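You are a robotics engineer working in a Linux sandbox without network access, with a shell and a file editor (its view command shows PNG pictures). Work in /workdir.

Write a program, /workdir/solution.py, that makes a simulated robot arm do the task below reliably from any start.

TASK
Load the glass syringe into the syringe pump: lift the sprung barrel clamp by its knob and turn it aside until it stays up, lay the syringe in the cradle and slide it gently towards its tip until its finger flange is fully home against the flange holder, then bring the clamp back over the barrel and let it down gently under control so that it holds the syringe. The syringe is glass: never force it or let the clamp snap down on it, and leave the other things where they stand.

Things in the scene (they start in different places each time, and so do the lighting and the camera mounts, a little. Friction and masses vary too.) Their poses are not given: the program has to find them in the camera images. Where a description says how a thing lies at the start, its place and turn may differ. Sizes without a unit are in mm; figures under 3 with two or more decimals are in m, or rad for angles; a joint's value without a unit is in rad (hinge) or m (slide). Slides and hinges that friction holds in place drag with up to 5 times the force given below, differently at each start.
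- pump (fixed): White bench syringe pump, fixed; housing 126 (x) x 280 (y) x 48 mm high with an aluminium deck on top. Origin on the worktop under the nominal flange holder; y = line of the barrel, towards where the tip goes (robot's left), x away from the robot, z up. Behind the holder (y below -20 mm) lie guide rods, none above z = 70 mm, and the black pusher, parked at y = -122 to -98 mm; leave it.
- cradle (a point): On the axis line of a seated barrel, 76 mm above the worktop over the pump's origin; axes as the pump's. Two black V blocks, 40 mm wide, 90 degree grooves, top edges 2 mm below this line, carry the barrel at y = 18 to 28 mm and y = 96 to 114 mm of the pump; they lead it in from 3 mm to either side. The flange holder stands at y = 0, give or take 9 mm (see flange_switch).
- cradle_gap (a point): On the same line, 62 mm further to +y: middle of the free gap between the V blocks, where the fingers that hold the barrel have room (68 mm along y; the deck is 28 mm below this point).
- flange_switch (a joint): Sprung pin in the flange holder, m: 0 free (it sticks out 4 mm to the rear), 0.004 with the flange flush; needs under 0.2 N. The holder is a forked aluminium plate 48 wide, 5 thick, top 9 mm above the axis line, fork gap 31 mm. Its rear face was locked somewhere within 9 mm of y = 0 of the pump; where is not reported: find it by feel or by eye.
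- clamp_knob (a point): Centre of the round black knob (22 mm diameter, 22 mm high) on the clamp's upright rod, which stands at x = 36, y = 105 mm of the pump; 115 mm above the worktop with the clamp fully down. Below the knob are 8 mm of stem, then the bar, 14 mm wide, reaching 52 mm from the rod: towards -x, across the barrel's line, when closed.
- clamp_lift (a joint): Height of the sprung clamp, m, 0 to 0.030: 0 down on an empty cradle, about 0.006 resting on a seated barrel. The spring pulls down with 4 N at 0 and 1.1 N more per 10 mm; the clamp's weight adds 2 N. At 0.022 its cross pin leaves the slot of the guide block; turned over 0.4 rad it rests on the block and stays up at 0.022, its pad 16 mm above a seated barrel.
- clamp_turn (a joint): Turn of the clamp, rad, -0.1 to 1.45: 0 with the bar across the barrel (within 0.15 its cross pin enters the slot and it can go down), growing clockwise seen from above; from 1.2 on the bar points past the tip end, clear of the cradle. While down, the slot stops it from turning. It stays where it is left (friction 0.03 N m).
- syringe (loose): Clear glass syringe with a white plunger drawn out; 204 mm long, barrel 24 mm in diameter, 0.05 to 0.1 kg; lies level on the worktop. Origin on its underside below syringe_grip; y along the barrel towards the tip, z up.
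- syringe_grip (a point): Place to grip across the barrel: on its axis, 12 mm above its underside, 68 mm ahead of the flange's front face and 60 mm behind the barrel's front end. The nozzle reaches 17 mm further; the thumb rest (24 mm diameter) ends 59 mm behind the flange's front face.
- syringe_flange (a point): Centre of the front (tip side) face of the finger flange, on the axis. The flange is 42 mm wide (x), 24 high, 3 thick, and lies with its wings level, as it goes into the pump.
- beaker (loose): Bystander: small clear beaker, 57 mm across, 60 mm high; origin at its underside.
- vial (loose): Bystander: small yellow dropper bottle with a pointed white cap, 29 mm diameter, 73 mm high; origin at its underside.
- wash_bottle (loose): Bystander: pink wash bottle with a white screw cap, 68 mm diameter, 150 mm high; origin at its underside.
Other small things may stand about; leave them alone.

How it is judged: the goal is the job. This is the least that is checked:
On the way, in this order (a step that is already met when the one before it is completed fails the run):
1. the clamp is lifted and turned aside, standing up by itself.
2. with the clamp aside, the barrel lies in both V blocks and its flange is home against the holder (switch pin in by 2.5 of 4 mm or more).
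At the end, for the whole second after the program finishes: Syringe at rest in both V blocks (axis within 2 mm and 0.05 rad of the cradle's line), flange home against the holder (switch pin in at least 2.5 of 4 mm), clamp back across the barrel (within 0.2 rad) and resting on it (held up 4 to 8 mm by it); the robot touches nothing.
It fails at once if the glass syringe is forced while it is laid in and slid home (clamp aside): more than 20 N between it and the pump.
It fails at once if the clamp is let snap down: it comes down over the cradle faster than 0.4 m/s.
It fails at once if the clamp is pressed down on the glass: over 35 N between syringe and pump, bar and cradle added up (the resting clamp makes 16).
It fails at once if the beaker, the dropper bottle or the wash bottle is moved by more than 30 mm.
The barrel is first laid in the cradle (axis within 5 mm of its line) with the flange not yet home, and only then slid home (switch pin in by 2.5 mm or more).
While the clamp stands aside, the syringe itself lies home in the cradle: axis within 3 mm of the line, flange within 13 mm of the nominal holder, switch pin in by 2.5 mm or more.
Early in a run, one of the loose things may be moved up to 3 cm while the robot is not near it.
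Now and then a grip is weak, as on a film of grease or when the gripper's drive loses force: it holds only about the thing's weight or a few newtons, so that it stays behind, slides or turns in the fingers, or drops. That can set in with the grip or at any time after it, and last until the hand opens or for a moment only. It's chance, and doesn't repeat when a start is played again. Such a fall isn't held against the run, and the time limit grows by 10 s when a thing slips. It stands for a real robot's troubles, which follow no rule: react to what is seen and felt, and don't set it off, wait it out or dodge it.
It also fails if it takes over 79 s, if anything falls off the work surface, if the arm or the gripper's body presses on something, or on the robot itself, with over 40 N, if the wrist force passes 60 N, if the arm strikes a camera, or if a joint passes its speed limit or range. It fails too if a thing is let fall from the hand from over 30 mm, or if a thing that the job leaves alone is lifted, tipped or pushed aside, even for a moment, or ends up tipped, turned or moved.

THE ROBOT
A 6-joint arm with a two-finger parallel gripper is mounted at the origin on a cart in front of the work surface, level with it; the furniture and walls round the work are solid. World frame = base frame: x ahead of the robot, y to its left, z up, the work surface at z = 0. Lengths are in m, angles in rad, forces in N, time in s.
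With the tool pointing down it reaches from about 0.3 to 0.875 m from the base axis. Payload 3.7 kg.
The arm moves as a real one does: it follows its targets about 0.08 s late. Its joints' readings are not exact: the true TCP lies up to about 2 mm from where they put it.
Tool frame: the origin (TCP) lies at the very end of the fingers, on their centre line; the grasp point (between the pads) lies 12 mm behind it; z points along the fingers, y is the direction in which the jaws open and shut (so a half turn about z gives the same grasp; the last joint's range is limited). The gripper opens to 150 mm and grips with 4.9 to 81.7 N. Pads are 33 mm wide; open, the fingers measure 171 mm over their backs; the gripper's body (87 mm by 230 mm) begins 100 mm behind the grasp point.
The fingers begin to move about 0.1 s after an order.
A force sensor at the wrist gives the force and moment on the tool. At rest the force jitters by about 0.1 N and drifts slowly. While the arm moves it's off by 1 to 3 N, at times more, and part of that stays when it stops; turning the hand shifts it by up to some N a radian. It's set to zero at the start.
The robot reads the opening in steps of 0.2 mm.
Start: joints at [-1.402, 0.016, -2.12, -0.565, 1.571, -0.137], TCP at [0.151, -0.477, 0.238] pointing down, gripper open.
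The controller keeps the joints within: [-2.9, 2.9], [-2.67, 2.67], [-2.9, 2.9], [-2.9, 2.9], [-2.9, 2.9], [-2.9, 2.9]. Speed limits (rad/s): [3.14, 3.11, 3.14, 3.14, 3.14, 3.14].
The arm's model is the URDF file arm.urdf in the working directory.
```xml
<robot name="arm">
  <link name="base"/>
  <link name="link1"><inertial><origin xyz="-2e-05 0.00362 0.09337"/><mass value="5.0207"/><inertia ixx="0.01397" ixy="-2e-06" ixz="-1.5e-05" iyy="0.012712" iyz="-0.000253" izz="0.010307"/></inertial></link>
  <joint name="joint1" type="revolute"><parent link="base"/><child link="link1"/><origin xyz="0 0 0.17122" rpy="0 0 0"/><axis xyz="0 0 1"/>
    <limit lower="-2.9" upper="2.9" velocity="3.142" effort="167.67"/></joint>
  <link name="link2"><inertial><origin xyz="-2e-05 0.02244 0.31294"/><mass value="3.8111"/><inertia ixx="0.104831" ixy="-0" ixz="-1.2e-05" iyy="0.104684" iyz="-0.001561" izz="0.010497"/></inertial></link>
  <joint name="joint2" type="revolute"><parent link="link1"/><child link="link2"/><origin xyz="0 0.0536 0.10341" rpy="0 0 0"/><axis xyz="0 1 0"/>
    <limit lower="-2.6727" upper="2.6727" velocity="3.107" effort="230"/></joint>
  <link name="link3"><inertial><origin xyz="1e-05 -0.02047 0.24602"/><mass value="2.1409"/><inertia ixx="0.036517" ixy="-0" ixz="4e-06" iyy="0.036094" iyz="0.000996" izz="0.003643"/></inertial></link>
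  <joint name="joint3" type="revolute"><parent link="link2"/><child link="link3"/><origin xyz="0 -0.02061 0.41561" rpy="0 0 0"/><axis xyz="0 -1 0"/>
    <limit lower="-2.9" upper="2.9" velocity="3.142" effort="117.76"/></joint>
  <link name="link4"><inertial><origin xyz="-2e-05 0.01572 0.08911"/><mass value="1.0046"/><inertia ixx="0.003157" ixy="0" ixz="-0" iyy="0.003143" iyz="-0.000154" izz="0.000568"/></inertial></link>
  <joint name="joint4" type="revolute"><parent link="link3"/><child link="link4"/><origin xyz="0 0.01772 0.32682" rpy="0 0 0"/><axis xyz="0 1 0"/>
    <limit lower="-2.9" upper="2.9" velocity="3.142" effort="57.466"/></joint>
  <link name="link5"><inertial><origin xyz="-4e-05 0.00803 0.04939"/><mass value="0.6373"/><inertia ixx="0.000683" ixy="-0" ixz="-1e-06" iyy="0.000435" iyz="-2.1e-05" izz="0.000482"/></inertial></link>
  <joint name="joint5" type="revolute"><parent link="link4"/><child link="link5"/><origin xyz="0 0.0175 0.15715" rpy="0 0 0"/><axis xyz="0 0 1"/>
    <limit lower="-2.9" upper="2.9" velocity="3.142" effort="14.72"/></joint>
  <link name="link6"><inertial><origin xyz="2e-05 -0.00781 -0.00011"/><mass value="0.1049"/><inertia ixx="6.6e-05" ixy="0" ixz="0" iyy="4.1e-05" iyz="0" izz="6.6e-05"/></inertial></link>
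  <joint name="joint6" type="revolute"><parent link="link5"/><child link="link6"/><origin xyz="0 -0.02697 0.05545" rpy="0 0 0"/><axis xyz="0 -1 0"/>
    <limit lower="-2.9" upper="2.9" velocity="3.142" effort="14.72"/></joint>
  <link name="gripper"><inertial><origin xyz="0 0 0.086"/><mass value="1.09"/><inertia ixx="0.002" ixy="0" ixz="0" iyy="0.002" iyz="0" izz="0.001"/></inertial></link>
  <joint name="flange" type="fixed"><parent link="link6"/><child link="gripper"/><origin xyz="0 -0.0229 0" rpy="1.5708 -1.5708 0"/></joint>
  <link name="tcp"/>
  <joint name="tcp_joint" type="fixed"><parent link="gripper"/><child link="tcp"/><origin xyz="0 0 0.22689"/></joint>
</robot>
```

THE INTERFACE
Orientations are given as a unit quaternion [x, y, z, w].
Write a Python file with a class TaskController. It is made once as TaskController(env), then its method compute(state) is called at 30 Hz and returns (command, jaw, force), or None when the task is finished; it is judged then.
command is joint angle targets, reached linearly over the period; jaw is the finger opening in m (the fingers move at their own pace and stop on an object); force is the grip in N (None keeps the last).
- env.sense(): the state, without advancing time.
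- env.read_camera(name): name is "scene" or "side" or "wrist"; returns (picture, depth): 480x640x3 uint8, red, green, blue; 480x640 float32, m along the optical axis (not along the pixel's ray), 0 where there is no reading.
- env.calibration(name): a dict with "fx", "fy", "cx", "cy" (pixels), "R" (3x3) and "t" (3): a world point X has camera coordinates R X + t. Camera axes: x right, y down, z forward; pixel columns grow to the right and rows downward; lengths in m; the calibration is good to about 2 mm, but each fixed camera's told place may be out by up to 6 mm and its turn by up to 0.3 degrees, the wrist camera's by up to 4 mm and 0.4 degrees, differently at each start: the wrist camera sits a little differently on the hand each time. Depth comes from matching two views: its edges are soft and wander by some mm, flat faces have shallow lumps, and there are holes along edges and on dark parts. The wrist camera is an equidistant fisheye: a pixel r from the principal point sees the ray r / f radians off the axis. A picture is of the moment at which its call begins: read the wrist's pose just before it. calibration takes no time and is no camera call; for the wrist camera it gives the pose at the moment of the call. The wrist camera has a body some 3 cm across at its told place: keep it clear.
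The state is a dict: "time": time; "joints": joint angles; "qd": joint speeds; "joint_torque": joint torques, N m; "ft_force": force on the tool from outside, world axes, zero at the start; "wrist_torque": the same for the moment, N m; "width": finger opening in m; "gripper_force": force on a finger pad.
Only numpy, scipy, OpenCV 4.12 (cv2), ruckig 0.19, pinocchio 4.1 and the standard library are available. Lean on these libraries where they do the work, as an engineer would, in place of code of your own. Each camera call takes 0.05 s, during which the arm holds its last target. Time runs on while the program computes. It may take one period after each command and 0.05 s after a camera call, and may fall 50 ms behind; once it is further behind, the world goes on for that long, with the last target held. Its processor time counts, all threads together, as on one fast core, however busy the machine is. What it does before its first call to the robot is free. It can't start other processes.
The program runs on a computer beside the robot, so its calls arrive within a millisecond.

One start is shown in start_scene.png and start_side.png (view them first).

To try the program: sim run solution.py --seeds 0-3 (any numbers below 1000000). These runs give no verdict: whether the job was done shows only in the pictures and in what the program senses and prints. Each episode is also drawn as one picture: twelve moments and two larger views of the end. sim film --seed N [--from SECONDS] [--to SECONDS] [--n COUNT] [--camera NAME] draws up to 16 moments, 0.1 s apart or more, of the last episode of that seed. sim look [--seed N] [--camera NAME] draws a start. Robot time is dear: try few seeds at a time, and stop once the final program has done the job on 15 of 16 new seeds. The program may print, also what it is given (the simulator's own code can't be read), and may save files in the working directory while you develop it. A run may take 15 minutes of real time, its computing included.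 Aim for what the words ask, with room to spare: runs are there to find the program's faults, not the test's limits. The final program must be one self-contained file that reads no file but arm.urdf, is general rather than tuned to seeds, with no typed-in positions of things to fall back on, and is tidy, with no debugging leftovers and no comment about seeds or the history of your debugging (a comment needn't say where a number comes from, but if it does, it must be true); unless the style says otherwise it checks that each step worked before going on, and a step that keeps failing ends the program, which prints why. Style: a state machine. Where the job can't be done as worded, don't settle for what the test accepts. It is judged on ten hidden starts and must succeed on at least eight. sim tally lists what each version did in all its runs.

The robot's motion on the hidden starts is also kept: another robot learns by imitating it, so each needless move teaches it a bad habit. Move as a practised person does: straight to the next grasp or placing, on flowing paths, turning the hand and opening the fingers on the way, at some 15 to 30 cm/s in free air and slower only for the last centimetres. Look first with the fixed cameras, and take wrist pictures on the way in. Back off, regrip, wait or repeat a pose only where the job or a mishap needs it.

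View /workdir/start_scene.png

View /workdir/start_side.png

```bash
cd /workdir; ls -la; sim --help; sim run --help; sim film --help; sim look --help; nproc; which python python3; python3 -c "import cv2,pinocchio,ruckig,scipy;print('ok')"; python3 -c "import matplotlib"
```

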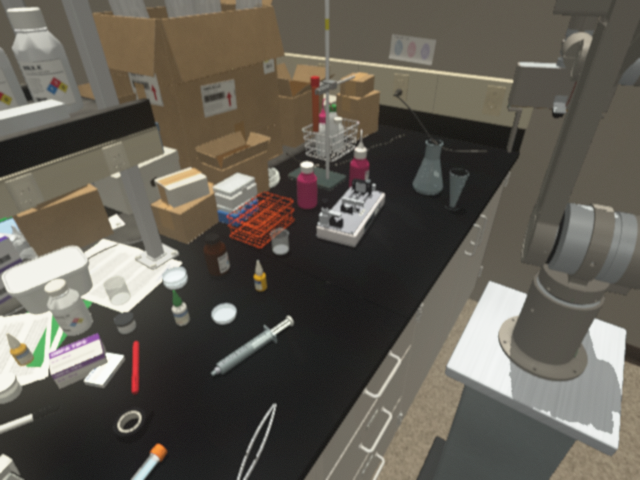

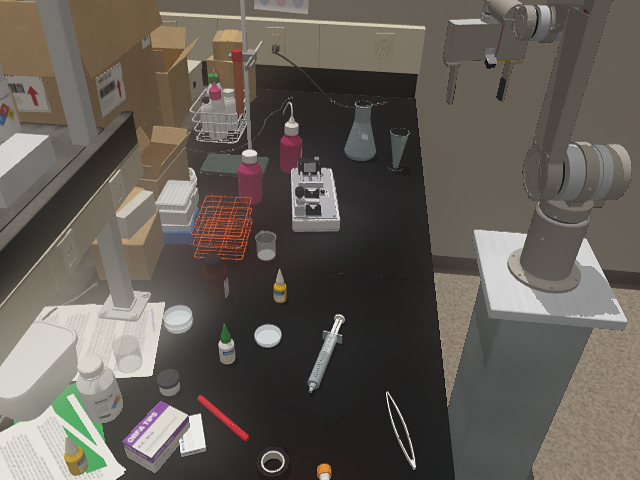

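```text
total 796
drwxr-xr-x  3 agent agent   4096 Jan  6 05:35 .
drwxr-xr-x 23 root  root    4096 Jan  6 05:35 ..
-rw-r--r--  1 agent agent   3048 Jan  1  1970 arm.urdf
drwxr-xr-x  2 agent agent   4096 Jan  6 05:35 pics
-rw-r--r--  1 agent agent 409362 Jan  1  1970 start_scene.png
-rw-r--r--  1 agent agent 385631 Jan  1  1970 start_side.png
usage: sim [-h] {run,look,film,tally} ...

positional arguments:
  {run,look,film,tally}

options:
  -h, --help            show this help message and exit
usage: sim run [-h] [--seeds SEEDS] [--film] program

positional arguments:
  program

options:
  -h, --help     show this help message and exit
  --seeds SEEDS
  --film
usage: sim film [-h] [--seed SEED] [--from START] [--to STOP] [--n N]
                [--camera CAMERA]

options:
  -h, --help       show this help message and exit
  --seed SEED
  --from START
  --to STOP
  --n N
  --camera CAMERA
usage: sim look [-h] [--seed SEED] [--camera CAMERA]

options:
  -h, --help       show this help message and exit
  --seed SEED
  --camera CAMERA
4
/bin/python
/bin/python3
ok
Traceback (most recent call last):
  File "<string>", line 1, in <module>
    import matplotlib
ModuleNotFoundError: No module named 'matplotlib'
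```

```bash
cd /workdir; mkdir -p dev data; cat > dev/grab.py <<'E'
import numpy as np, pickle, time, os
class TaskController:
    def __init__(s, env): s.env=env
    def compute(s, st):
        d={'st':st}
        for n in ('scene','side','wrist'):
            d[n]=(s.env.calibration(n),)+tuple(s.env.read_camera(n))
        for n in ('scene','side'):
            d[n+'2']=(s.env.calibration(n),)+tuple(s.env.read_camera(n))
        fn='data/g_%d.pkl'%(time.time()*1000)
        pickle.dump(d,open(fn,'wb'))
        print(fn, st)
        for n in ('scene','side','wrist'):
            c=d[n][0]; print(n,c, -np.array(c['R']).T@c['t'])
        return None
E
time sim run dev/grab.py --seeds 0-5; ls data pics; sim tally
```

```text
seed 0: ran (1.55 s)
  peaks (forces smoothed over 0.04 s; joint_speed as a share of its limit): {'wrist_N': 0.03, 'joint_speed': 0.0}
  printed:
    data/g_1799214974565.pkl {'time': 0.0, 'joints': array([-1.40180258,  0.01640338, -2.12046356, -0.56427506,  1.57080032,
           -0.13680629]), 'qd': array([ 7.28950930e-05, -5.81298228e-05, -1.32007056e-03, -6.61352417e-04,
           -7.86764982e-04, -1.63934850e-04]), 'joint_torque': array([ 1.36603237e-02, -1.73021239e+01,  1.67616468e+01, -4.77874733e+00,
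           -3.06799037e-03,  6.42211207e-03]), 'ft_force': array([0., 0., 0.]), 'wrist_torque': array([-7.45130572e-05, -1.04842252e-03,  6.34201686e-04]), 'gripper_force': 0.0, 'width': 0.15002400000000002}
    scene {'fx': 390.4597434703944, 'fy': 390.4597434703944, 'cx': 320.4625803602661, 'cy': 238.04497041623353, 'R': array([[-0.8402951 , -0.5417074 , -0.02138331],
           [-0.29594552,  0.49140334, -0.81910867],
           [ 0.45422505, -0.6819647 , -0.5732397 ]]), 't': array([0.45415722, 0.21463758, 0.83491849])} [0.06590622 0.70993164 0.6641313 ]
    side {'fx': 548.7817576832811, 'fy': 548.7817576832811, 'cx': 315.52278729709354, 'cy': 233.3738110784347, 'R': array([[-0.99843626, -0.05481201, -0.01098504],
           [-0.02155674,  0.55881489, -0.8290122 ],
           [ 0.05157843, -0.82747904, -0.55912262]]), 't': array([0.53626733, 0.07285931, 1.37904024])} [0.46587063 1.12980592 0.83734476]
    wrist {'fx': 371.64829954431775, 'fy': 371.64829954431775, 'cx': 319.019362819727, 'cy': 237.32135499005776, 'R': array([[-0.95366285, -0.30087386,  0.00144362],
           [-0.29026489,  0.92127807,  0.2588301 ],
           [-0.07920518,  0.24641762, -0.96592179]]), 't': array([-0.01980363,  0.44933652,  0.57988891])} [ 0.15747084 -0.56281712  0.44385411]
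seed 1: ran (1.55 s)
  peaks (forces smoothed over 0.04 s; joint_speed as a share of its limit): {'wrist_N': 0.03, 'joint_speed': 0.0}
  printed:
    data/g_1799214974464.pkl {'time': 0.0, 'joints': array([-1.40179945,  0.01640625, -2.12046792, -0.56427818,  1.5708012 ,
           -0.13679802]), 'qd': array([-0.00046877,  0.00032371, -0.00120454, -0.00036795,  0.00072053,
            0.00051953]), 'joint_torque': array([ 1.72215677e-02, -1.73236587e+01,  1.67697748e+01, -4.77630848e+00,
            1.50793167e-02,  1.51461860e-02]), 'ft_force': array([0., 0., 0.]), 'wrist_torque': array([0.01215181, 0.00810074, 0.00457894]), 'gripper_force': 0.0, 'width': 0.15002400000000002}
    scene {'fx': 390.4597434703944, 'fy': 390.4597434703944, 'cx': 320.4625803602661, 'cy': 238.04497041623353, 'R': array([[-0.81306394, -0.58215616, -0.00460761],
           [-0.33233341,  0.47062007, -0.81735626],
           [ 0.47799741, -0.66303164, -0.57611415]]), 't': array([0.49380039, 0.22953021, 0.82781729])} [0.08207733 0.72831648 0.66680045]
    side {'fx': 548.7817576832811, 'fy': 548.7817576832811, 'cx': 315.52278729709354, 'cy': 233.3738110784347, 'R': array([[-0.99923726, -0.03848421, -0.00662321],
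           [-0.01658433,  0.57177523, -0.82024267],
           [ 0.03535338, -0.8195072 , -0.57197735]]), 't': array([0.53245556, 0.06502626, 1.40509663])} [0.48345294 1.13479752 0.86054733]
    wrist {'fx': 371.64829954431775, 'fy': 371.64829954431775, 'cx': 319.019362819727, 'cy': 237.32135499005776, 'R': array([[-0.95366285, -0.30087386,  0.00144362],
           [-0.29026489,  0.92127807,  0.2588301 ],
           [-0.07920518,  0.24641762, -0.96592179]]), 't': array([-0.01980105,  0.44933812,  0.57988373])} [ 0.15747335 -0.56281654  0.44384868]
seed 2: ran (1.55 s)
  peaks (forces smoothed over 0.04 s; joint_speed as a share of its limit): {'wrist_N': 0.03, 'joint_speed': 0.0}
  printed:
    data/g_1799214974216.pkl {'time': 0.0, 'joints': array([-1.40179524,  0.01640635, -2.12046591, -0.56427535,  1.5707978 ,
           -0.1367955 ]), 'qd': array([-5.66455043e-04, -1.65342904e-04, -3.75421356e-05, -5.27340743e-05,
            3.40988920e-04, -7.39898819e-04]), 'joint_torque': array([ 1.37193194e-02, -1.73381346e+01,  1.67610050e+01, -4.77907471e+00,
           -1.57785301e-03, -1.19764050e-02]), 'ft_force': array([0., 0., 0.]), 'wrist_torque': array([-0.00018654,  0.00176539,  0.00133127]), 'gripper_force': 0.0, 'width': 0.15002400000000002}
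    scene {'fx': 390.4597434703944, 'fy': 390.4597434703944, 'cx': 320.4625803602661, 'cy': 238.04497041623353, 'R': array([[-0.8202093 , -0.57206177,  0.00142444],
           [-0.33230875,  0.47442705, -0.81516248],
           [ 0.4656475 , -0.6690772 , -0.57923062]]), 't': array([0.45522555, 0.23206148, 0.83594356])} [0.06124127 0.70963167 0.67272347]
    side {'fx': 548.7817576832811, 'fy': 548.7817576832811, 'cx': 315.52278729709354, 'cy': 233.3738110784347, 'R': array([[-0.9984763 , -0.0510435 , -0.02096763],
           [-0.01218293,  0.57450113, -0.81841311],
           [ 0.0538206 , -0.81691065, -0.57424762]]), 't': array([0.56339439, 0.05717446, 1.38795355])} [0.48853201 1.12974487 0.8556344 ]
    wrist {'fx': 371.64829954431775, 'fy': 371.64829954431775, 'cx': 319.019362819727, 'cy': 237.32135499005776, 'R': array([[-0.95366285, -0.30087386,  0.00144362],
           [-0.29026489,  0.92127807,  0.2588301 ],
           [-0.07920518,  0.24641762, -0.96592179]]), 't': array([-0.01979633,  0.44934524,  0.57987829])} [ 0.15747948 -0.56282034  0.44384159]
seed 3: ran (1.55 s)
  peaks (forces smoothed over 0.04 s; joint_speed as a share of its limit): {'wrist_N': 0.03, 'joint_speed': 0.0}
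  printed:
    data/g_1799214974316.pkl {'time': 0.0, 'joints': array([-1.40179827,  0.01640579, -2.12046903, -0.56427571,  1.57080541,
           -0.13679966]), 'qd': array([-0.00069545,  0.000577  , -0.00044993,  0.00010319, -0.00028838,
           -0.00055595]), 'joint_torque': array([-2.56334174e-05, -1.73624557e+01,  1.67573053e+01, -4.76065046e+00,
            6.17167372e-03, -2.50189398e-03]), 'ft_force': array([0., 0., 0.]), 'wrist_torque': array([-0.00956645,  0.00149837,  0.00729274]), 'gripper_force': 0.0, 'width': 0.15002400000000002}
    scene {'fx': 390.4597434703944, 'fy': 390.4597434703944, 'cx': 320.4625803602661, 'cy': 238.04497041623353, 'R': array([[-0.81039983, -0.58557575,  0.01879252],
           [-0.34970418,  0.45773534, -0.81742605],
           [ 0.47006287, -0.66901375, -0.57572693]]), 't': array([0.4670297 , 0.24797617, 0.83904701])} [0.07079425 0.7213078  0.67698747]
    side {'fx': 548.7817576832811, 'fy': 548.7817576832811, 'cx': 315.52278729709354, 'cy': 233.3738110784347, 'R': array([[-0.99565725, -0.09046182,  0.02198397],
           [-0.07015562,  0.57387148, -0.81593487],
           [ 0.06119498, -0.81393377, -0.57772571]]), 't': array([0.54670206, 0.08118436, 1.38146604])} [0.46548462 1.12728814 0.85233091]
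    wrist {'fx': 371.64829954431775, 'fy': 371.64829954431775, 'cx': 319.019362819727, 'cy': 237.32135499005776, 'R': array([[-0.95366285, -0.30087386,  0.00144362],
           [-0.29026489,  0.92127807,  0.2588301 ],
           [-0.07920518,  0.24641762, -0.96592179]]), 't': array([-0.01980144,  0.44933998,  0.57988648])} [ 0.15747373 -0.56281905  0.44385086]
seed 4: ran (1.55 s)
  peaks (forces smoothed over 0.04 s; joint_speed as a share of its limit): {'wrist_N': 0.03, 'joint_speed': 0.0}
  printed:
    data/g_1799214981872.pkl {'time': 0.0, 'joints': array([-1.40179871,  0.01640638, -2.12046679, -0.5642732 ,  1.57080185,
           -0.13679988]), 'qd': array([-4.04409314e-04,  3.71114450e-04, -7.58453127e-04, -6.84990209e-04,
           -4.95167382e-04,  2.23905490e-05]), 'joint_torque': array([ 1.08553230e-02, -1.73508766e+01,  1.67572317e+01, -4.77256223e+00,
           -1.62645587e-02, -9.13351028e-03]), 'ft_force': array([0., 0., 0.]), 'wrist_torque': array([ 0.00169701, -0.00317398,  0.01485267]), 'gripper_force': 0.0, 'width': 0.15002400000000002}
    scene {'fx': 390.4597434703944, 'fy': 390.4597434703944, 'cx': 320.4625803602661, 'cy': 238.04497041623353, 'R': array([[-0.82161284, -0.57000536,  0.0067997 ],
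           [-0.33735307,  0.4765805 , -0.81182753],
           [ 0.45950544, -0.66930182, -0.58385771]]), 't': array([0.4761258 , 0.23606559, 0.85645584])} [0.0772824  0.73211745 0.68845539]
    side {'fx': 548.7817576832811, 'fy': 548.7817576832811, 'cx': 315.52278729709354, 'cy': 233.3738110784347, 'R': array([[-0.99575032, -0.0891747 ,  0.02300391],
           [-0.06910365,  0.55836946, -0.82670928],
           [ 0.06087687, -0.82478568, -0.56215887]]), 't': array([0.55196185, 0.11019091, 1.39233035])} [0.47247006 1.13606792 0.86110942]
    wrist {'fx': 371.64829954431775, 'fy': 371.64829954431775, 'cx': 319.019362819727, 'cy': 237.32135499005776, 'R': array([[-0.95366285, -0.30087386,  0.00144362],
           [-0.29026489,  0.92127807,  0.2588301 ],
           [-0.07920518,  0.24641762, -0.96592179]]), 't': array([-0.01980153,  0.44933597,  0.57988296])} [ 0.15747221 -0.56281451  0.4438485 ]
seed 5: ran (1.55 s)
  peaks (forces smoothed over 0.04 s; joint_speed as a share of its limit): {'wrist_N': 0.03, 'joint_speed': 0.0}
  printed:
    data/g_1799214981681.pkl {'time': 0.0, 'joints': array([-1.40179804,  0.01640306, -2.1204676 , -0.56428048,  1.57080245,
           -0.13680381]), 'qd': array([-0.00010595,  0.00101231, -0.00091753, -0.00103447,  0.00010778,
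           -0.00017625]), 'joint_torque': array([ 1.24797291e-02, -1.73809753e+01,  1.67407829e+01, -4.76499304e+00,
           -2.06722308e-02,  7.49878758e-03]), 'ft_force': array([0., 0., 0.]), 'wrist_torque': array([-0.01429407, -0.00502738, -0.00121948]), 'gripper_force': 0.0, 'width': 0.15002400000000002}
    scene {'fx': 390.4597434703944, 'fy': 390.4597434703944, 'cx': 320.4625803602661, 'cy': 238.04497041623353, 'R': array([[-0.81369269, -0.5812076 , -0.01009623],
           [-0.31165579,  0.45084885, -0.83642452],
           [ 0.49068816, -0.67744597, -0.54798913]]), 't': array([0.49465589, 0.24670453, 0.82858285])} [0.07280898 0.73759142 0.66539828]
    side {'fx': 548.7817576832811, 'fy': 548.7817576832811, 'cx': 315.52278729709354, 'cy': 233.3738110784347, 'R': array([[-0.99945955, -0.02744572, -0.01809274],
           [-0.00114357,  0.57908363, -0.81526735],
           [ 0.03285281, -0.81480604, -0.57880205]]), 't': array([0.54032131, 0.03939064, 1.39000503])} [0.49440876 1.12460353 0.84642756]
    wrist {'fx': 371.64829954431775, 'fy': 371.64829954431775, 'cx': 319.019362819727, 'cy': 237.32135499005776, 'R': array([[-0.95366285, -0.30087386,  0.00144362],
           [-0.29026489,  0.92127807,  0.2588301 ],
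           [-0.07920518,  0.24641762, -0.96592179]]), 't': array([-0.01979795,  0.44934459,  0.57988181])} [ 0.15747803 -0.56282109  0.44384515]
6 run
data:
g_1799214974216.pkl
g_1799214974316.pkl
g_1799214974464.pkl
g_1799214974565.pkl
g_1799214981681.pkl
g_1799214981872.pkl

pics:
version 1, dev/grab.py: 6 runs, on seeds 0-5; peak wrist force 0 N, highest fall 0 mm, largest shift of a thing to be left alone 0 mm
The program as it stands hasn't run.

real	0m18.044s
user	0m0.021s
sys	0m0.017s
```

```bash
cd /workdir/data; mv g_*4565.pkl g0.pkl; mv g_*4464.pkl g1.pkl; mv g_*4216.pkl g2.pkl; mv g_*4316.pkl g3.pkl; mv g_*1872.pkl g4.pkl; mv g_*1681.pkl g5.pkl; cd ..
cat > dev/u.py <<'E'
import numpy as np, pickle, cv2
def cloud(c,dep,fish=False):
    v,u=np.mgrid[:480,:640]
    x=(u-c['cx'])/c['fx'];y=(v-c['cy'])/c['fy']
    if fish:
        r=np.hypot(x,y)+1e-9; k=np.tan(r)/r; x=x*k;y=y*k
    P=np.stack([x*dep,y*dep,dep],-1)
    return (P-c['t'])@c['R']
def ortho(P,rgb,ok,x0,x1,y0,y1,res,zmax=0.15,rad=1):
    H=int((x1-x0)/res);W=int((y1-y0)/res)
    p=P[ok];c=rgb[ok]
    m=(p[:,0]>x0)&(p[:,0]<x1)&(p[:,1]>y0)&(p[:,1]<y1)&(p[:,2]<0.3)
    p=p[m];c=c[m];o=np.argsort(p[:,2]);p=p[o];c=c[o]
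    A=np.zeros((H+4,W+4,3),np.uint8);A[:]=(60,0,0);Z=np.zeros((H+4,W+4))
    i=((x1-p[:,0])/res).astype(int);j=((y1-p[:,1])/res).astype(int)
    for k in range(len(i)):
        A[i[k]:i[k]+rad,j[k]:j[k]+rad]=c[k,::-1];Z[i[k]:i[k]+rad,j[k]:j[k]+rad]=p[k,2]+0.01
    return A,cv2.applyColorMap(np.clip(Z/zmax*255,0,255).astype(np.uint8),cv2.COLORMAP_TURBO)
E
cat > dev/v1.py <<'E'
from u import *
rows=[]
for s in range(6):
    d=pickle.load(open(f'../data/g{s}.pkl','rb'))
    c,rgb,dep=d['side'];P=cloud(c,dep)
    z=cv2.applyColorMap(np.clip((P[...,2]+.01)/.14*255,0,255).astype(np.uint8),cv2.COLORMAP_TURBO);z[dep==0]=0
    c,rgb2,dep=d['scene'];P=cloud(c,dep)
    z2=cv2.applyColorMap(np.clip((P[...,2]+.01)/.14*255,0,255).astype(np.uint8),cv2.COLORMAP_TURBO);z2[dep==0]=0
    rows.append(np.hstack([rgb[100:,120:520,::-1],z[100:,120:520],rgb2[100:,100:500,::-1],z2[100:,100:500]]))
cv2.imwrite('../a.png',np.vstack(rows[:3]));cv2.imwrite('../b.png',np.vstack(rows[3:]))
c,rgb,dep=d['wrist'];cv2.imwrite('../c.png',np.hstack([rgb[...,::-1],cv2.applyColorMap(np.clip(dep*200,0,255).astype(np.uint8),cv2.COLORMAP_TURBO)]))
E
cd dev; python v1.py
```

View /workdir/a.png

View /workdir/b.png

View /workdir/c.png

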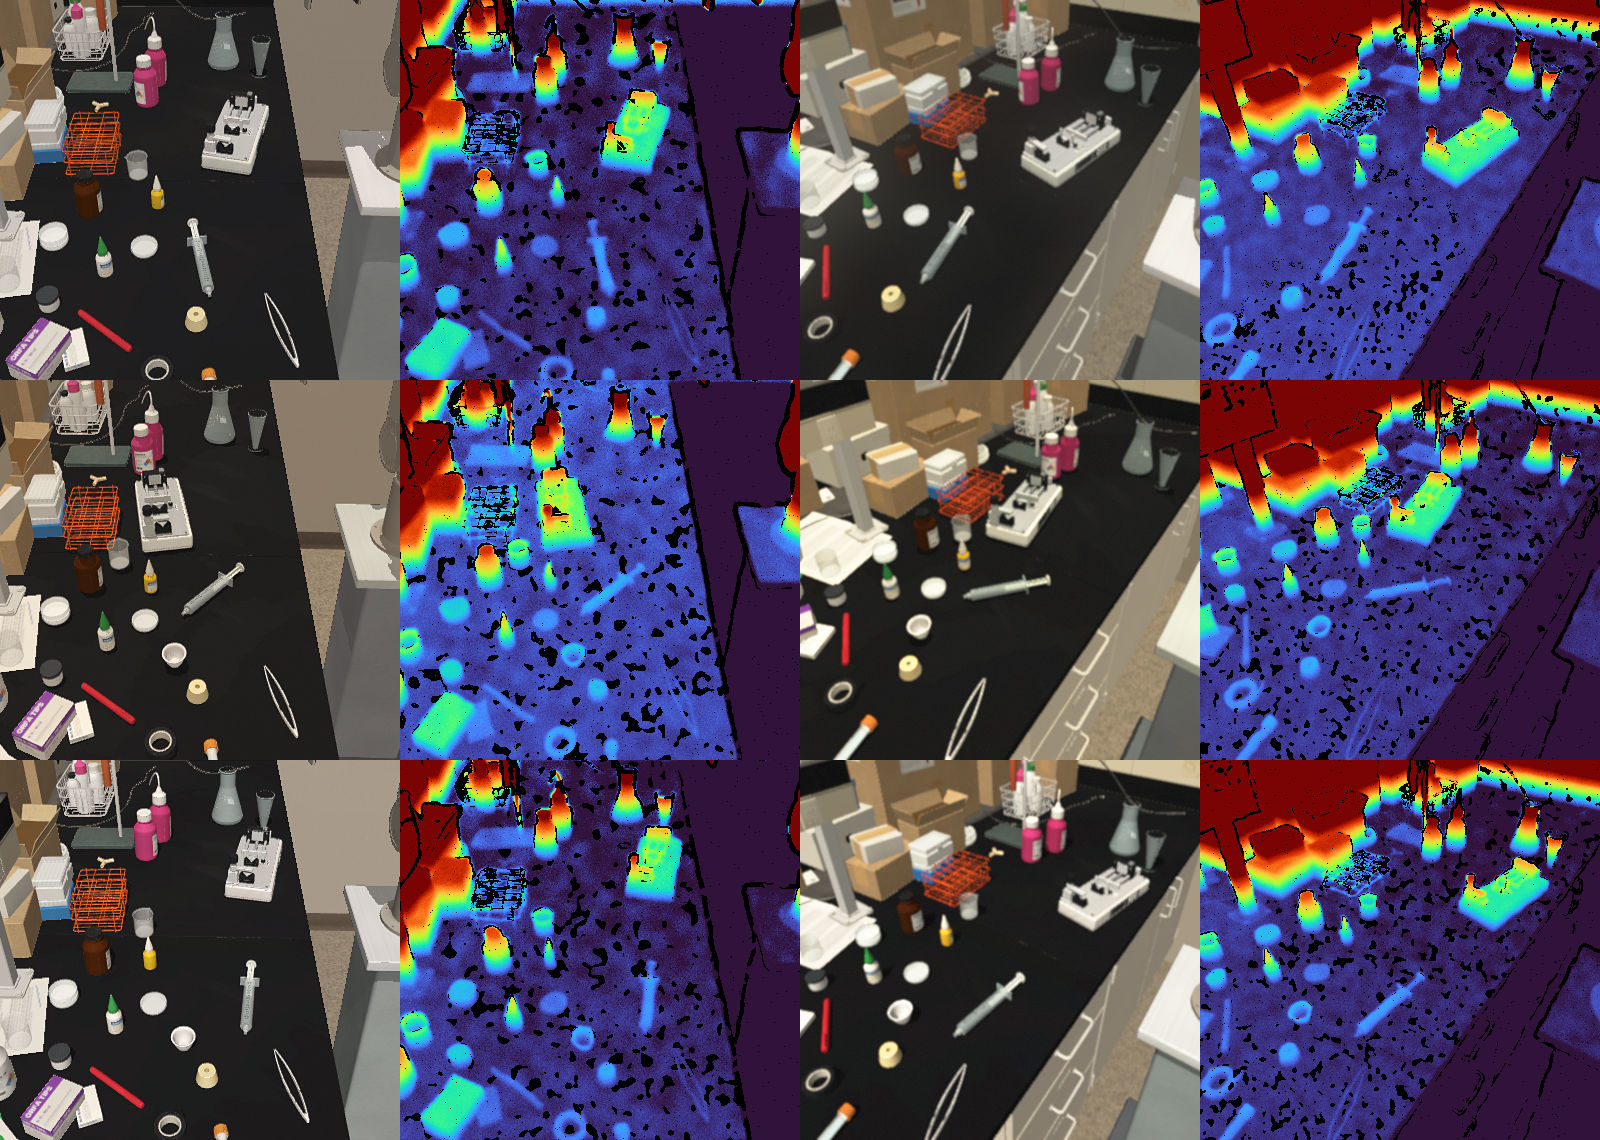

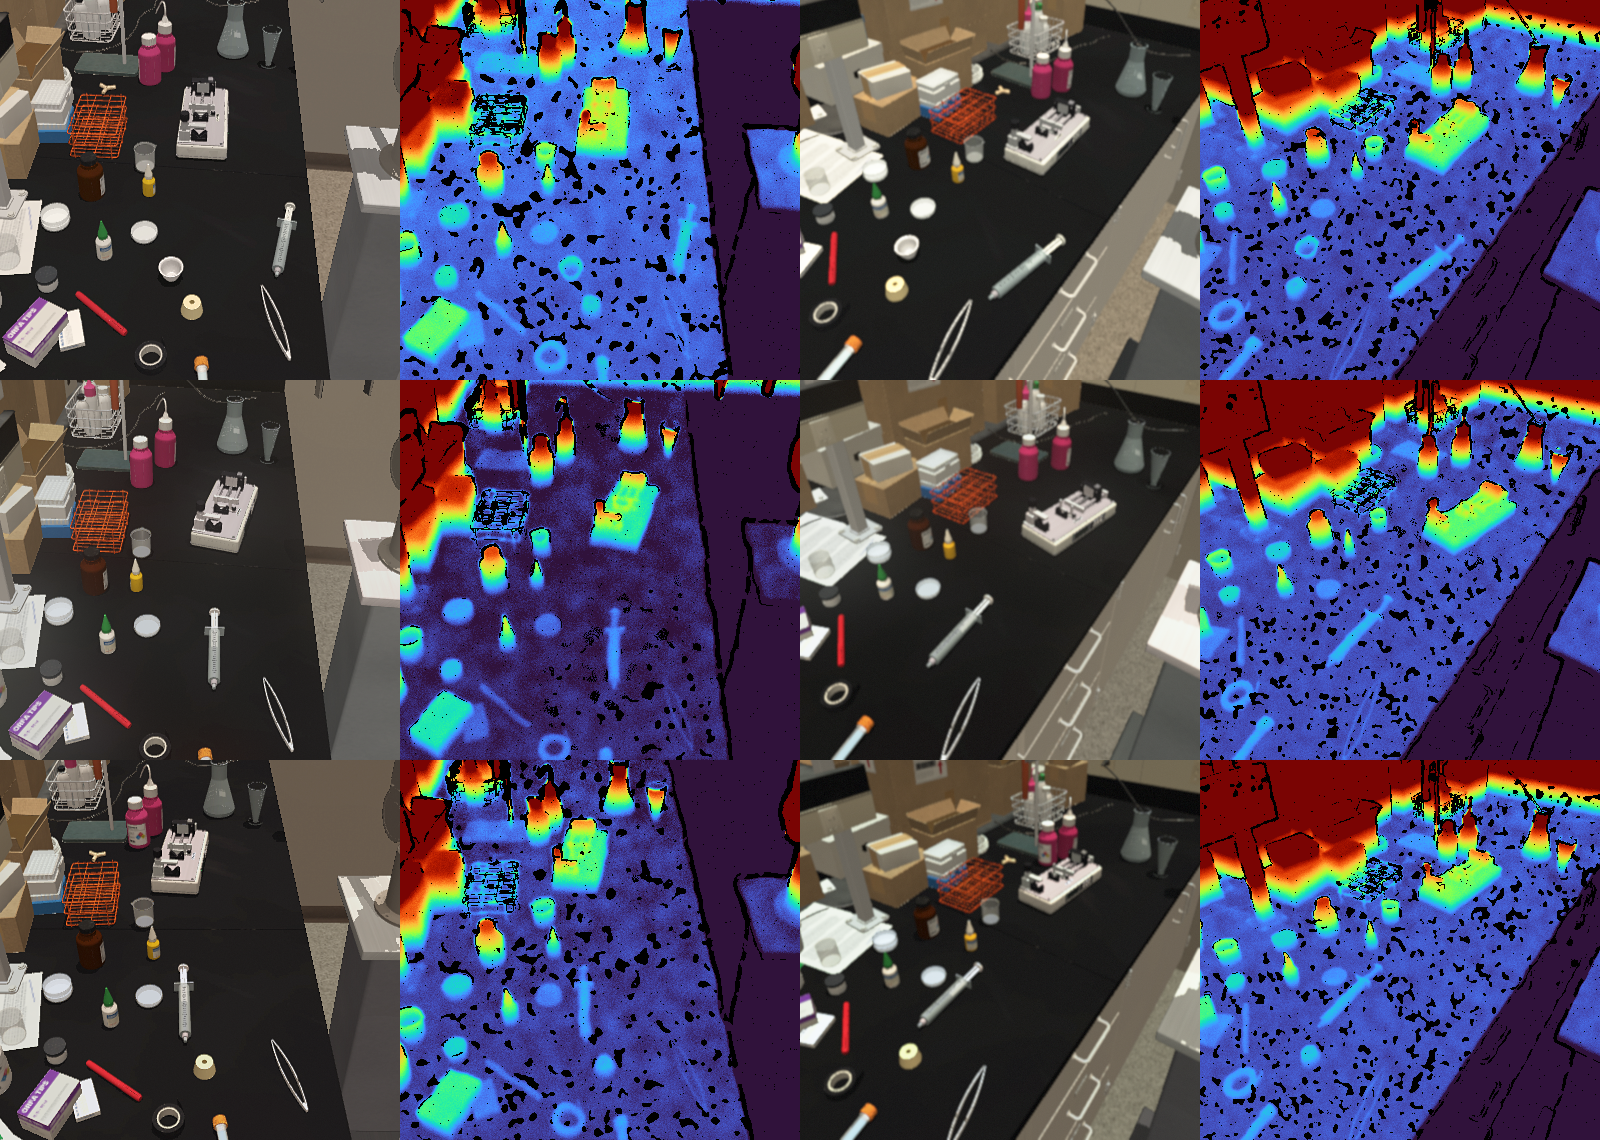

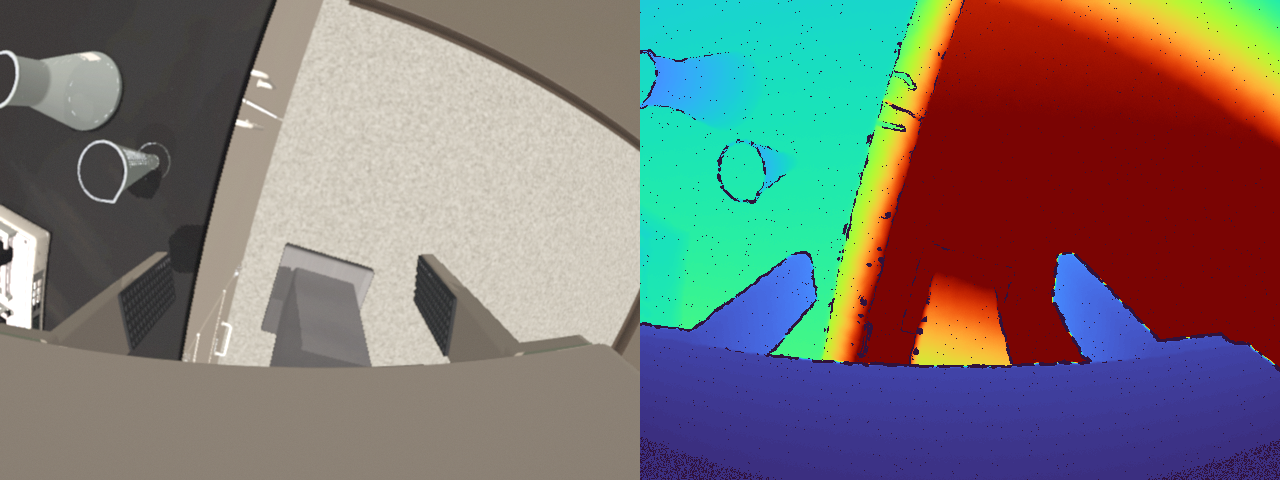

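```bash
cd /workdir/dev; cat > v2.py <<'E'
from u import *
import pinocchio as pin
np.set_printoptions(precision=4,suppress=True)
m=pin.buildModelFromUrdf('../arm.urdf');D=m.createData();f=m.getFrameId('tcp')
rows=[];w=[]
for s in range(6):
    d=pickle.load(open(f'../data/g{s}.pkl','rb'))
    pin.framesForwardKinematics(m,D,d['st']['joints']);T=D.oMf[f]
    c=d['wrist'][0]
    if s==0:
        print(T); print(T.rotation.T@c['R'].T, T.rotation.T@(-c['R'].T@c['t']-T.translation))
    P=(cloud(c,d['wrist'][2],True)-T.translation)@T.rotation
    ok=(d['wrist'][2]>0)&(P[...,2]<0.01)&(P[...,2]>-0.04)&(abs(P[...,0])<.03)
    for sg in(1,-1):
        p=P[ok&(P[...,1]*sg>0.05)&(P[...,1]*sg<0.1)];print(s,np.percentile(p,[2,98],axis=0).T.ravel())
    w.append(d['wrist'][1][200:400,:,::-1])
    c,rgb,dep=d['side'];P=cloud(c,dep)
    print('repeat',np.median(abs(dep-d['side2'][2])),((dep==0)!=(d['side2'][2]==0)).mean(),(dep==0).mean())
    rows.append(np.vstack(ortho(P,rgb,dep>0,0.15,0.95,-0.75,0.6,0.0025,rad=2)))
cv2.imwrite('../a.png',np.vstack([np.hstack(rows[:3]),np.hstack(rows[3:])]))
cv2.imwrite('../b.png',np.hstack([np.vstack(w[:3]),np.vstack(w[3:])]))
E
python v2.py
```

View /workdir/a.png

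View /workdir/b.png

```text
  R =
    0.301052    -0.953608 -0.000294557
   -0.953606    -0.301052   0.00177174
 -0.00177823 -0.000252496    -0.999998
  p = 0.150454 -0.47624 0.237763

[[-0.0002 -0.9664 -0.2571]
 [ 1.     -0.0006  0.0016]
 [-0.0017 -0.2571  0.9664]] [ 0.0843  0.0193 -0.2062]
0 [-0.0174  0.0153  0.077   0.0889 -0.0395 -0.0015]
0 [-0.0191  0.0153 -0.0843 -0.071  -0.0393  0.0018]
repeat 0.0037797093 0.09580403645833334 0.08995768229166666
1 [-0.0149  0.0156  0.0735  0.0865 -0.0394 -0.0004]
1 [-0.0175  0.0151 -0.0869 -0.0752 -0.0394 -0.0014]
repeat 0.0038763583 0.095361328125 0.09295247395833334
2 [-0.0169  0.014   0.0769  0.0889 -0.0394  0.001 ]
2 [-0.0178  0.0143 -0.0834 -0.0719 -0.0393  0.0006]
repeat 0.003754139 0.09943033854166666 0.09169270833333333
3 [-0.015   0.0173  0.0764  0.0881 -0.0394 -0.0001]
3 [-0.0171  0.0171 -0.0849 -0.0725 -0.0395 -0.0014]
repeat 0.0036725998 0.096044921875 0.0913671875
4 [-0.0139  0.0181  0.0761  0.0891 -0.0393  0.0025]
4 [-0.0156  0.0176 -0.0855 -0.0724 -0.0395  0.0013]
repeat 0.0035693645 0.05751302083333333 0.07093098958333334
5 [-0.0138  0.0197  0.0776  0.089  -0.0393  0.0013]
5 [-0.0111  0.0201 -0.0833 -0.0719 -0.0395  0.0011]
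repeat 0.003788948 0.09691731770833334 0.08743815104166666
```

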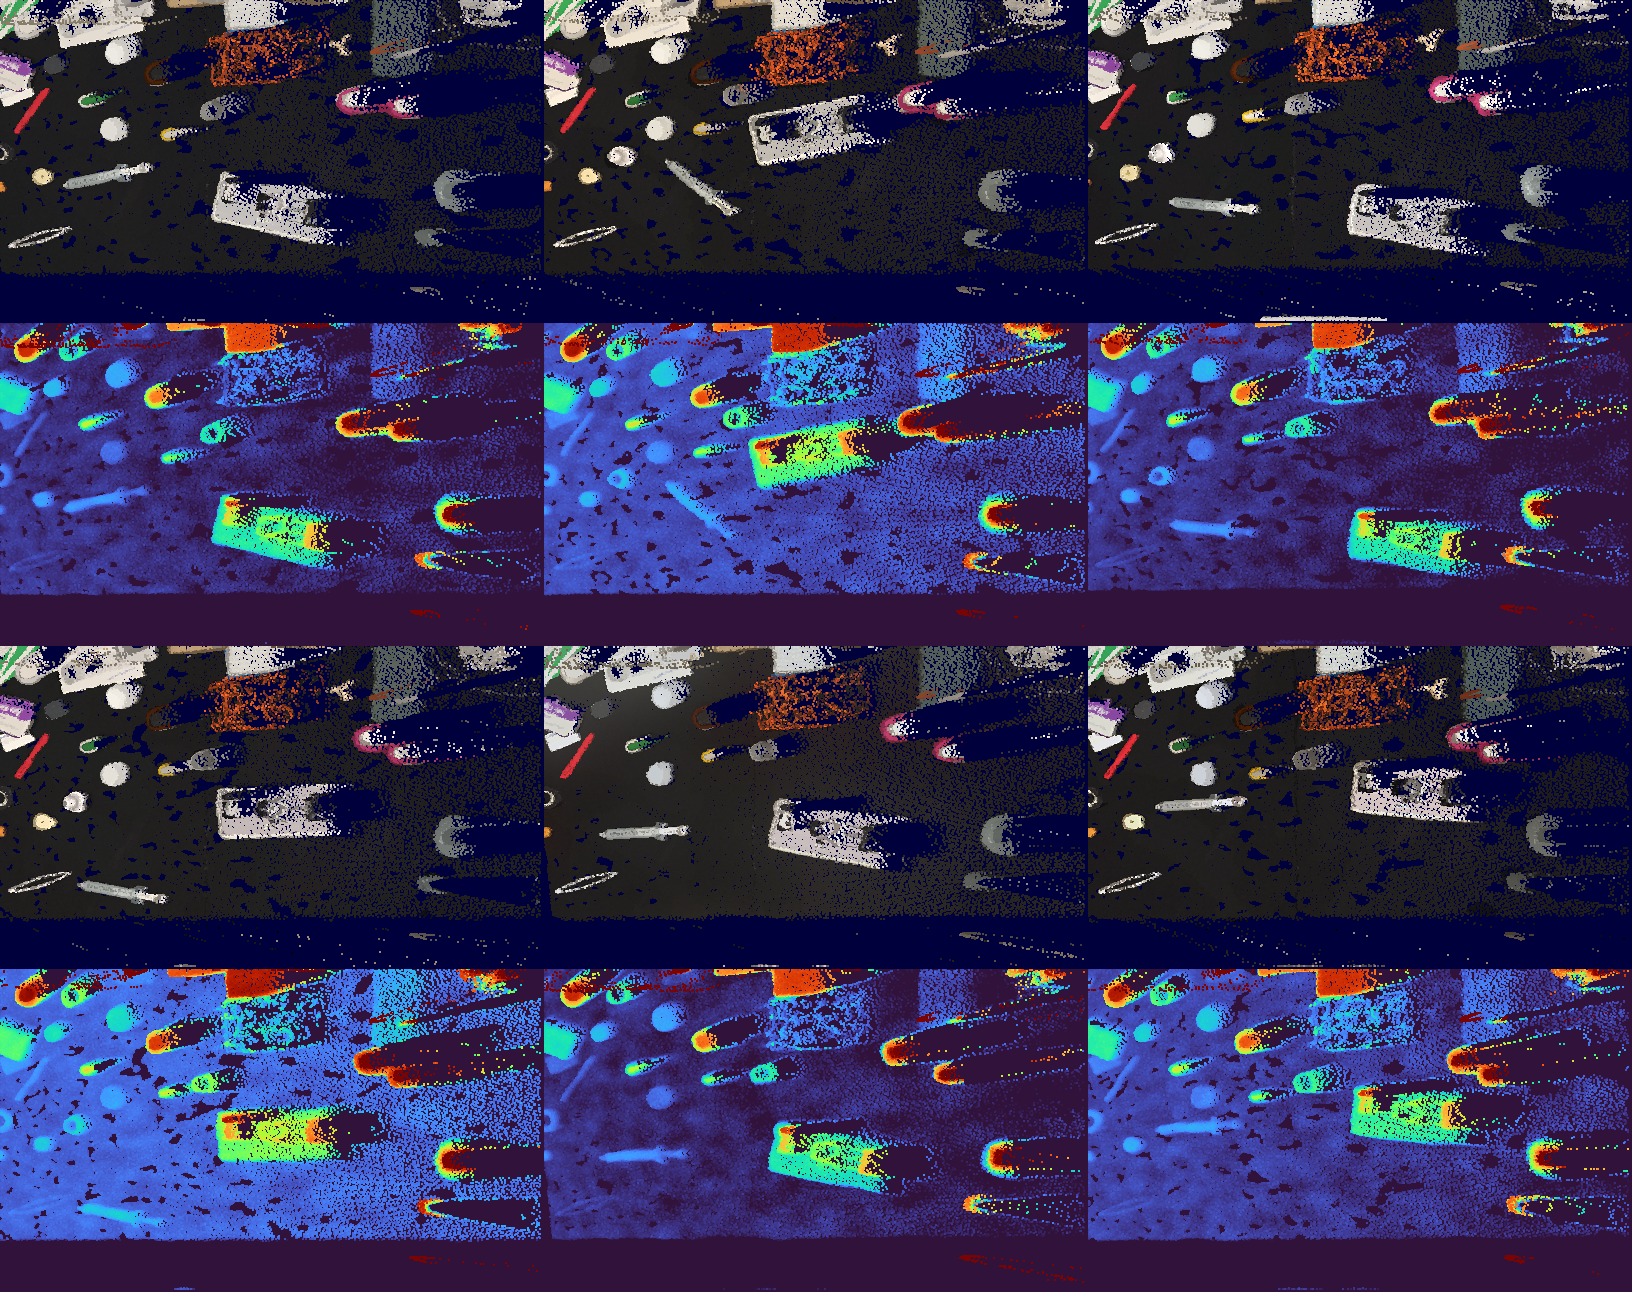

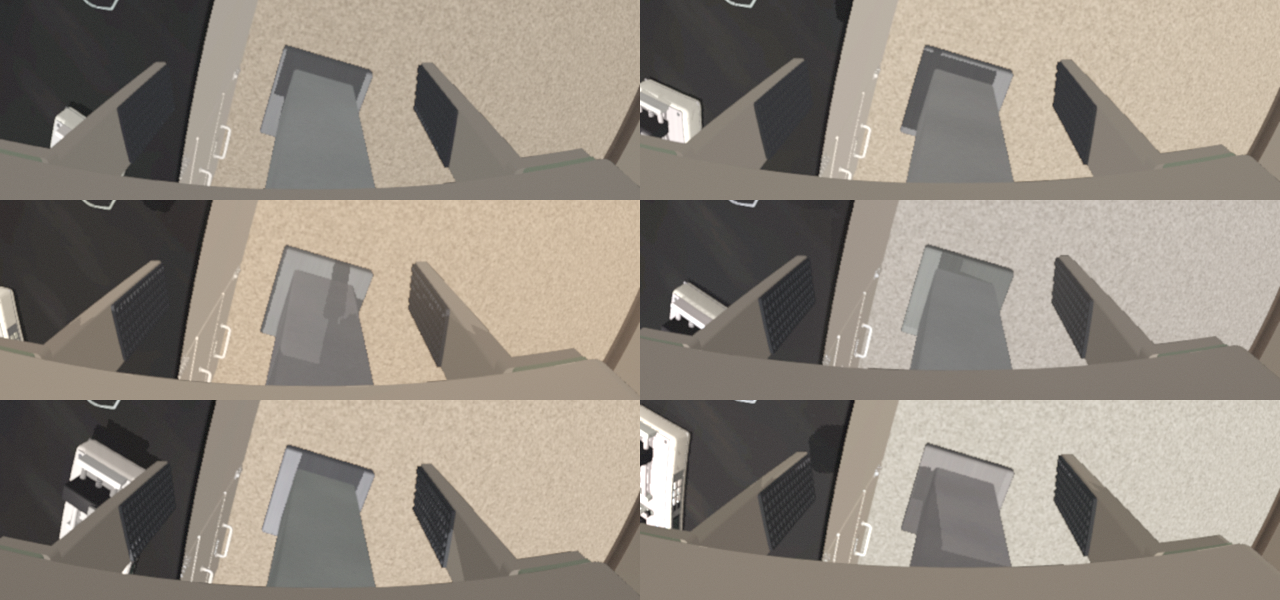

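```bash
cd /workdir/dev; cat > coarse.py <<'E'
import numpy as np, cv2
cv2.setNumThreads(1)
def rot(a):
    c,s=np.cos(a),np.sin(a); return np.array([[c,-s,0],[s,c,0],[0,0,1.]])
def pts(c,rgb,dep):
    v,u=np.nonzero((dep>0)&(dep<2.2)); d=dep[v,u]
    R=c['R'].astype(np.float32);o=(-c['R'].T@c['t']).astype(np.float32)
    ray=np.stack([(u-c['cx'])/c['fx']*d,(v-c['cy'])/c['fy']*d,d],-1).astype(np.float32)@R
    P=ray+o
    m=(P[:,0]>.2)&(P[:,0]<.9)&(abs(P[:,1])<.7)&(P[:,2]>-.03)&(P[:,2]<.25)
    P=P[m];g=rgb[v[m],u[m]].min(1)
    Q=P[::15];A=np.c_[Q[:,:2],np.ones(len(Q))];k=np.array([0,0,np.median(Q[abs(Q[:,2])<.025,2])])
    for tol in(.008,.005):
        i=abs(Q[:,2]-A@k)<tol;k=np.linalg.lstsq(A[i],Q[i,2],rcond=None)[0]
    P[:,2]-=P[:,:2]@k[:2]+k[2]
    return P,g,np.median(g[::15][i])
CELL=.004;X0,Y0=.2,-.7;SH=(175,350)
def share(P,val):
    i=((P[:,0]-X0)/CELL).astype(int).clip(0,SH[0]-1)*SH[1]+((P[:,1]-Y0)/CELL).astype(int).clip(0,SH[1]-1)
    n=np.bincount(i,minlength=SH[0]*SH[1])
    return (np.bincount(i,val,SH[0]*SH[1])/np.maximum(n,1)).reshape(SH).astype(np.float32)
def match(M,boxes,yaws,r):
    n=int(r/CELL);g=np.mgrid[-n:n+1,-n:n+1]*CELL;best=(-9,)
    for a in yaws:
        x=np.cos(a)*g[0]+np.sin(a)*g[1];y=-np.sin(a)*g[0]+np.cos(a)*g[1]
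        K=np.zeros(x.shape,np.float32)
        for hw,y0,y1,w in boxes:K[(abs(x)<hw)&(y>y0)&(y<y1)]=w
        S=cv2.filter2D(M,-1,K/abs(K).sum(),borderType=cv2.BORDER_CONSTANT)
        _,s,_,(j,i)=cv2.minMaxLoc(S)
        if s>best[0]:best=(s,X0+(i+.5)*CELL,Y0+(j+.5)*CELL,a)
    return best
def find(shots):
    L=[pts(*s) for s in shots]
    P=np.vstack([l[0] for l in L]);br=np.concatenate([l[1]>l[2]+35 for l in L]);z=P[:,2]
    Mp=share(P,((z>.03)&(z<.11))*(0.5+0.5*br)-1.*(z<.012))
    Ms=share(P,np.where(br&(z>.004)&(z<.032),1.,-1.))
    p=match(Mp,[(.083,-.16,.16,-1),(.063,-.14,.14,1)],np.arange(-.8,.81,.05),.185)
    s=match(Ms,[(.03,-.145,.095,-1),(.012,-.071,.06,2),(.005,.06,.077,1),(.009,-.127,-.071,1),(.021,-.074,-.066,1)],np.arange(-np.pi,np.pi,.087),.15)
    return p,s,Mp,Ms
E
cat > v3.py <<'E'
from coarse import *
import pickle,time
r=[]
for s in range(6):
    d=pickle.load(open(f'../data/g{s}.pkl','rb'));t=time.process_time()
    p,sy,Mp,Ms=find([d['side'],d['scene']]);print(np.round(p,3),np.round(sy,3),time.process_time()-t)
    r.append(np.vstack([Mp,Ms]))
cv2.imwrite('../a.png',np.vstack([np.hstack(r[:3]),np.hstack(r[3:])])*127+128)
E
python v3.py
cat coarse.py > tour.py; cat >> tour.py <<'E'
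import pinocchio as pin, pickle
class TaskController:
    def __init__(s,env):
        s.env=env;s.m=pin.buildModelFromUrdf('arm.urdf');s.d=s.m.createData();s.f=s.m.getFrameId('tcp');s.g=s.run();s.log=[];s.jaw=.15
    def fk(s,q):
        pin.framesForwardKinematics(s.m,s.d,q);return s.d.oMf[s.f].copy()
    def ik(s,p):
        R=rot(p[3])@np.diag([1,-1,-1.]);q=s.q.copy()
        for _ in range(5):
            T=s.fk(q);e=np.r_[p[:3]-T.translation,pin.log3(R@T.rotation.T)]
            q+=np.linalg.solve(pin.computeFrameJacobian(s.m,s.d,q,s.f,pin.LOCAL_WORLD_ALIGNED),e)
        s.q=q;return q
    def shot(s,tag):
        st=s.env.sense();c=s.env.calibration('wrist');s.log.append((tag,st,c)+tuple(s.env.read_camera('wrist')))
    def go(s,p,T,tag,mid=None):
        a=s.p.copy();n=int(T*30)
        for i in range(1,n+1):
            u=i/n;s.p=a+(p-a)*(10*u**3-15*u**4+6*u**5);yield
            if mid and i==int(n*.7):s.shot(mid)
        for i in range(8):yield
        s.shot(tag)
    def run(s):
        s.q=s.st['joints'].copy();T=s.fk(s.q);s.p=np.r_[T.translation,np.arctan2(T.rotation[1,0],T.rotation[0,0])]
        p,y,_,_=find([(s.env.calibration(n),)+tuple(s.env.read_camera(n)) for n in('side','scene')])
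        s.shot('start');s.jaw=.06
        P=lambda x,yy,z,h:np.r_[np.r_[p[1:3],0]+rot(p[3])@[x,yy,z],p[3]+h]
        yield from s.go(P(.036,.105,.2,-.9),2.5,'k200','moving')
        yield from s.go(P(.036,.105,.15,-.27),1,'k150')
        yield from s.go(P(0,.062,.15,-1.57),1.3,'c150')
        yield from s.go(np.r_[y[1:3],.15,y[3]-1.57],2,'s150')
        yield from s.go(np.r_[y[1:3],.06,y[3]-1.57],1,'s60')
        pickle.dump((p,y,s.log),open('data/t_%d.pkl'%(p[1]*1000),'wb'));print(p,y)
    def compute(s,st):
        s.st=st
        try:next(s.g)
        except StopIteration:return None
        return s.ik(s.p),s.jaw,20
E
```

View /workdir/a.png

```text
[ 0.621  0.43  -0.078 -0.2  ] [0.785 0.506 0.358 0.251] 0.748695272
[ 0.662  0.626 -0.058  0.2  ] [ 0.688  0.502  0.234 -0.619] 0.638629487
[ 0.571  0.398 -0.198 -0.15 ] [ 0.713  0.438  0.318 -0.097] 0.5491631539999997
[ 0.658  0.538 -0.082  0.05 ] [ 0.795  0.342  0.322 -0.184] 0.6320588370000002
[ 0.607  0.482 -0.102 -0.2  ] [0.802 0.482 0.382 0.077] 0.6847232609999998
[ 0.567  0.586 -0.194 -0.1  ] [0.738 0.554 0.354 0.077] 0.699361175
[ WARN:0@2.329] global loadsave.cpp:1063 imwrite_ Unsupported depth image for selected encoder is fallbacked to CV_8U.
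```

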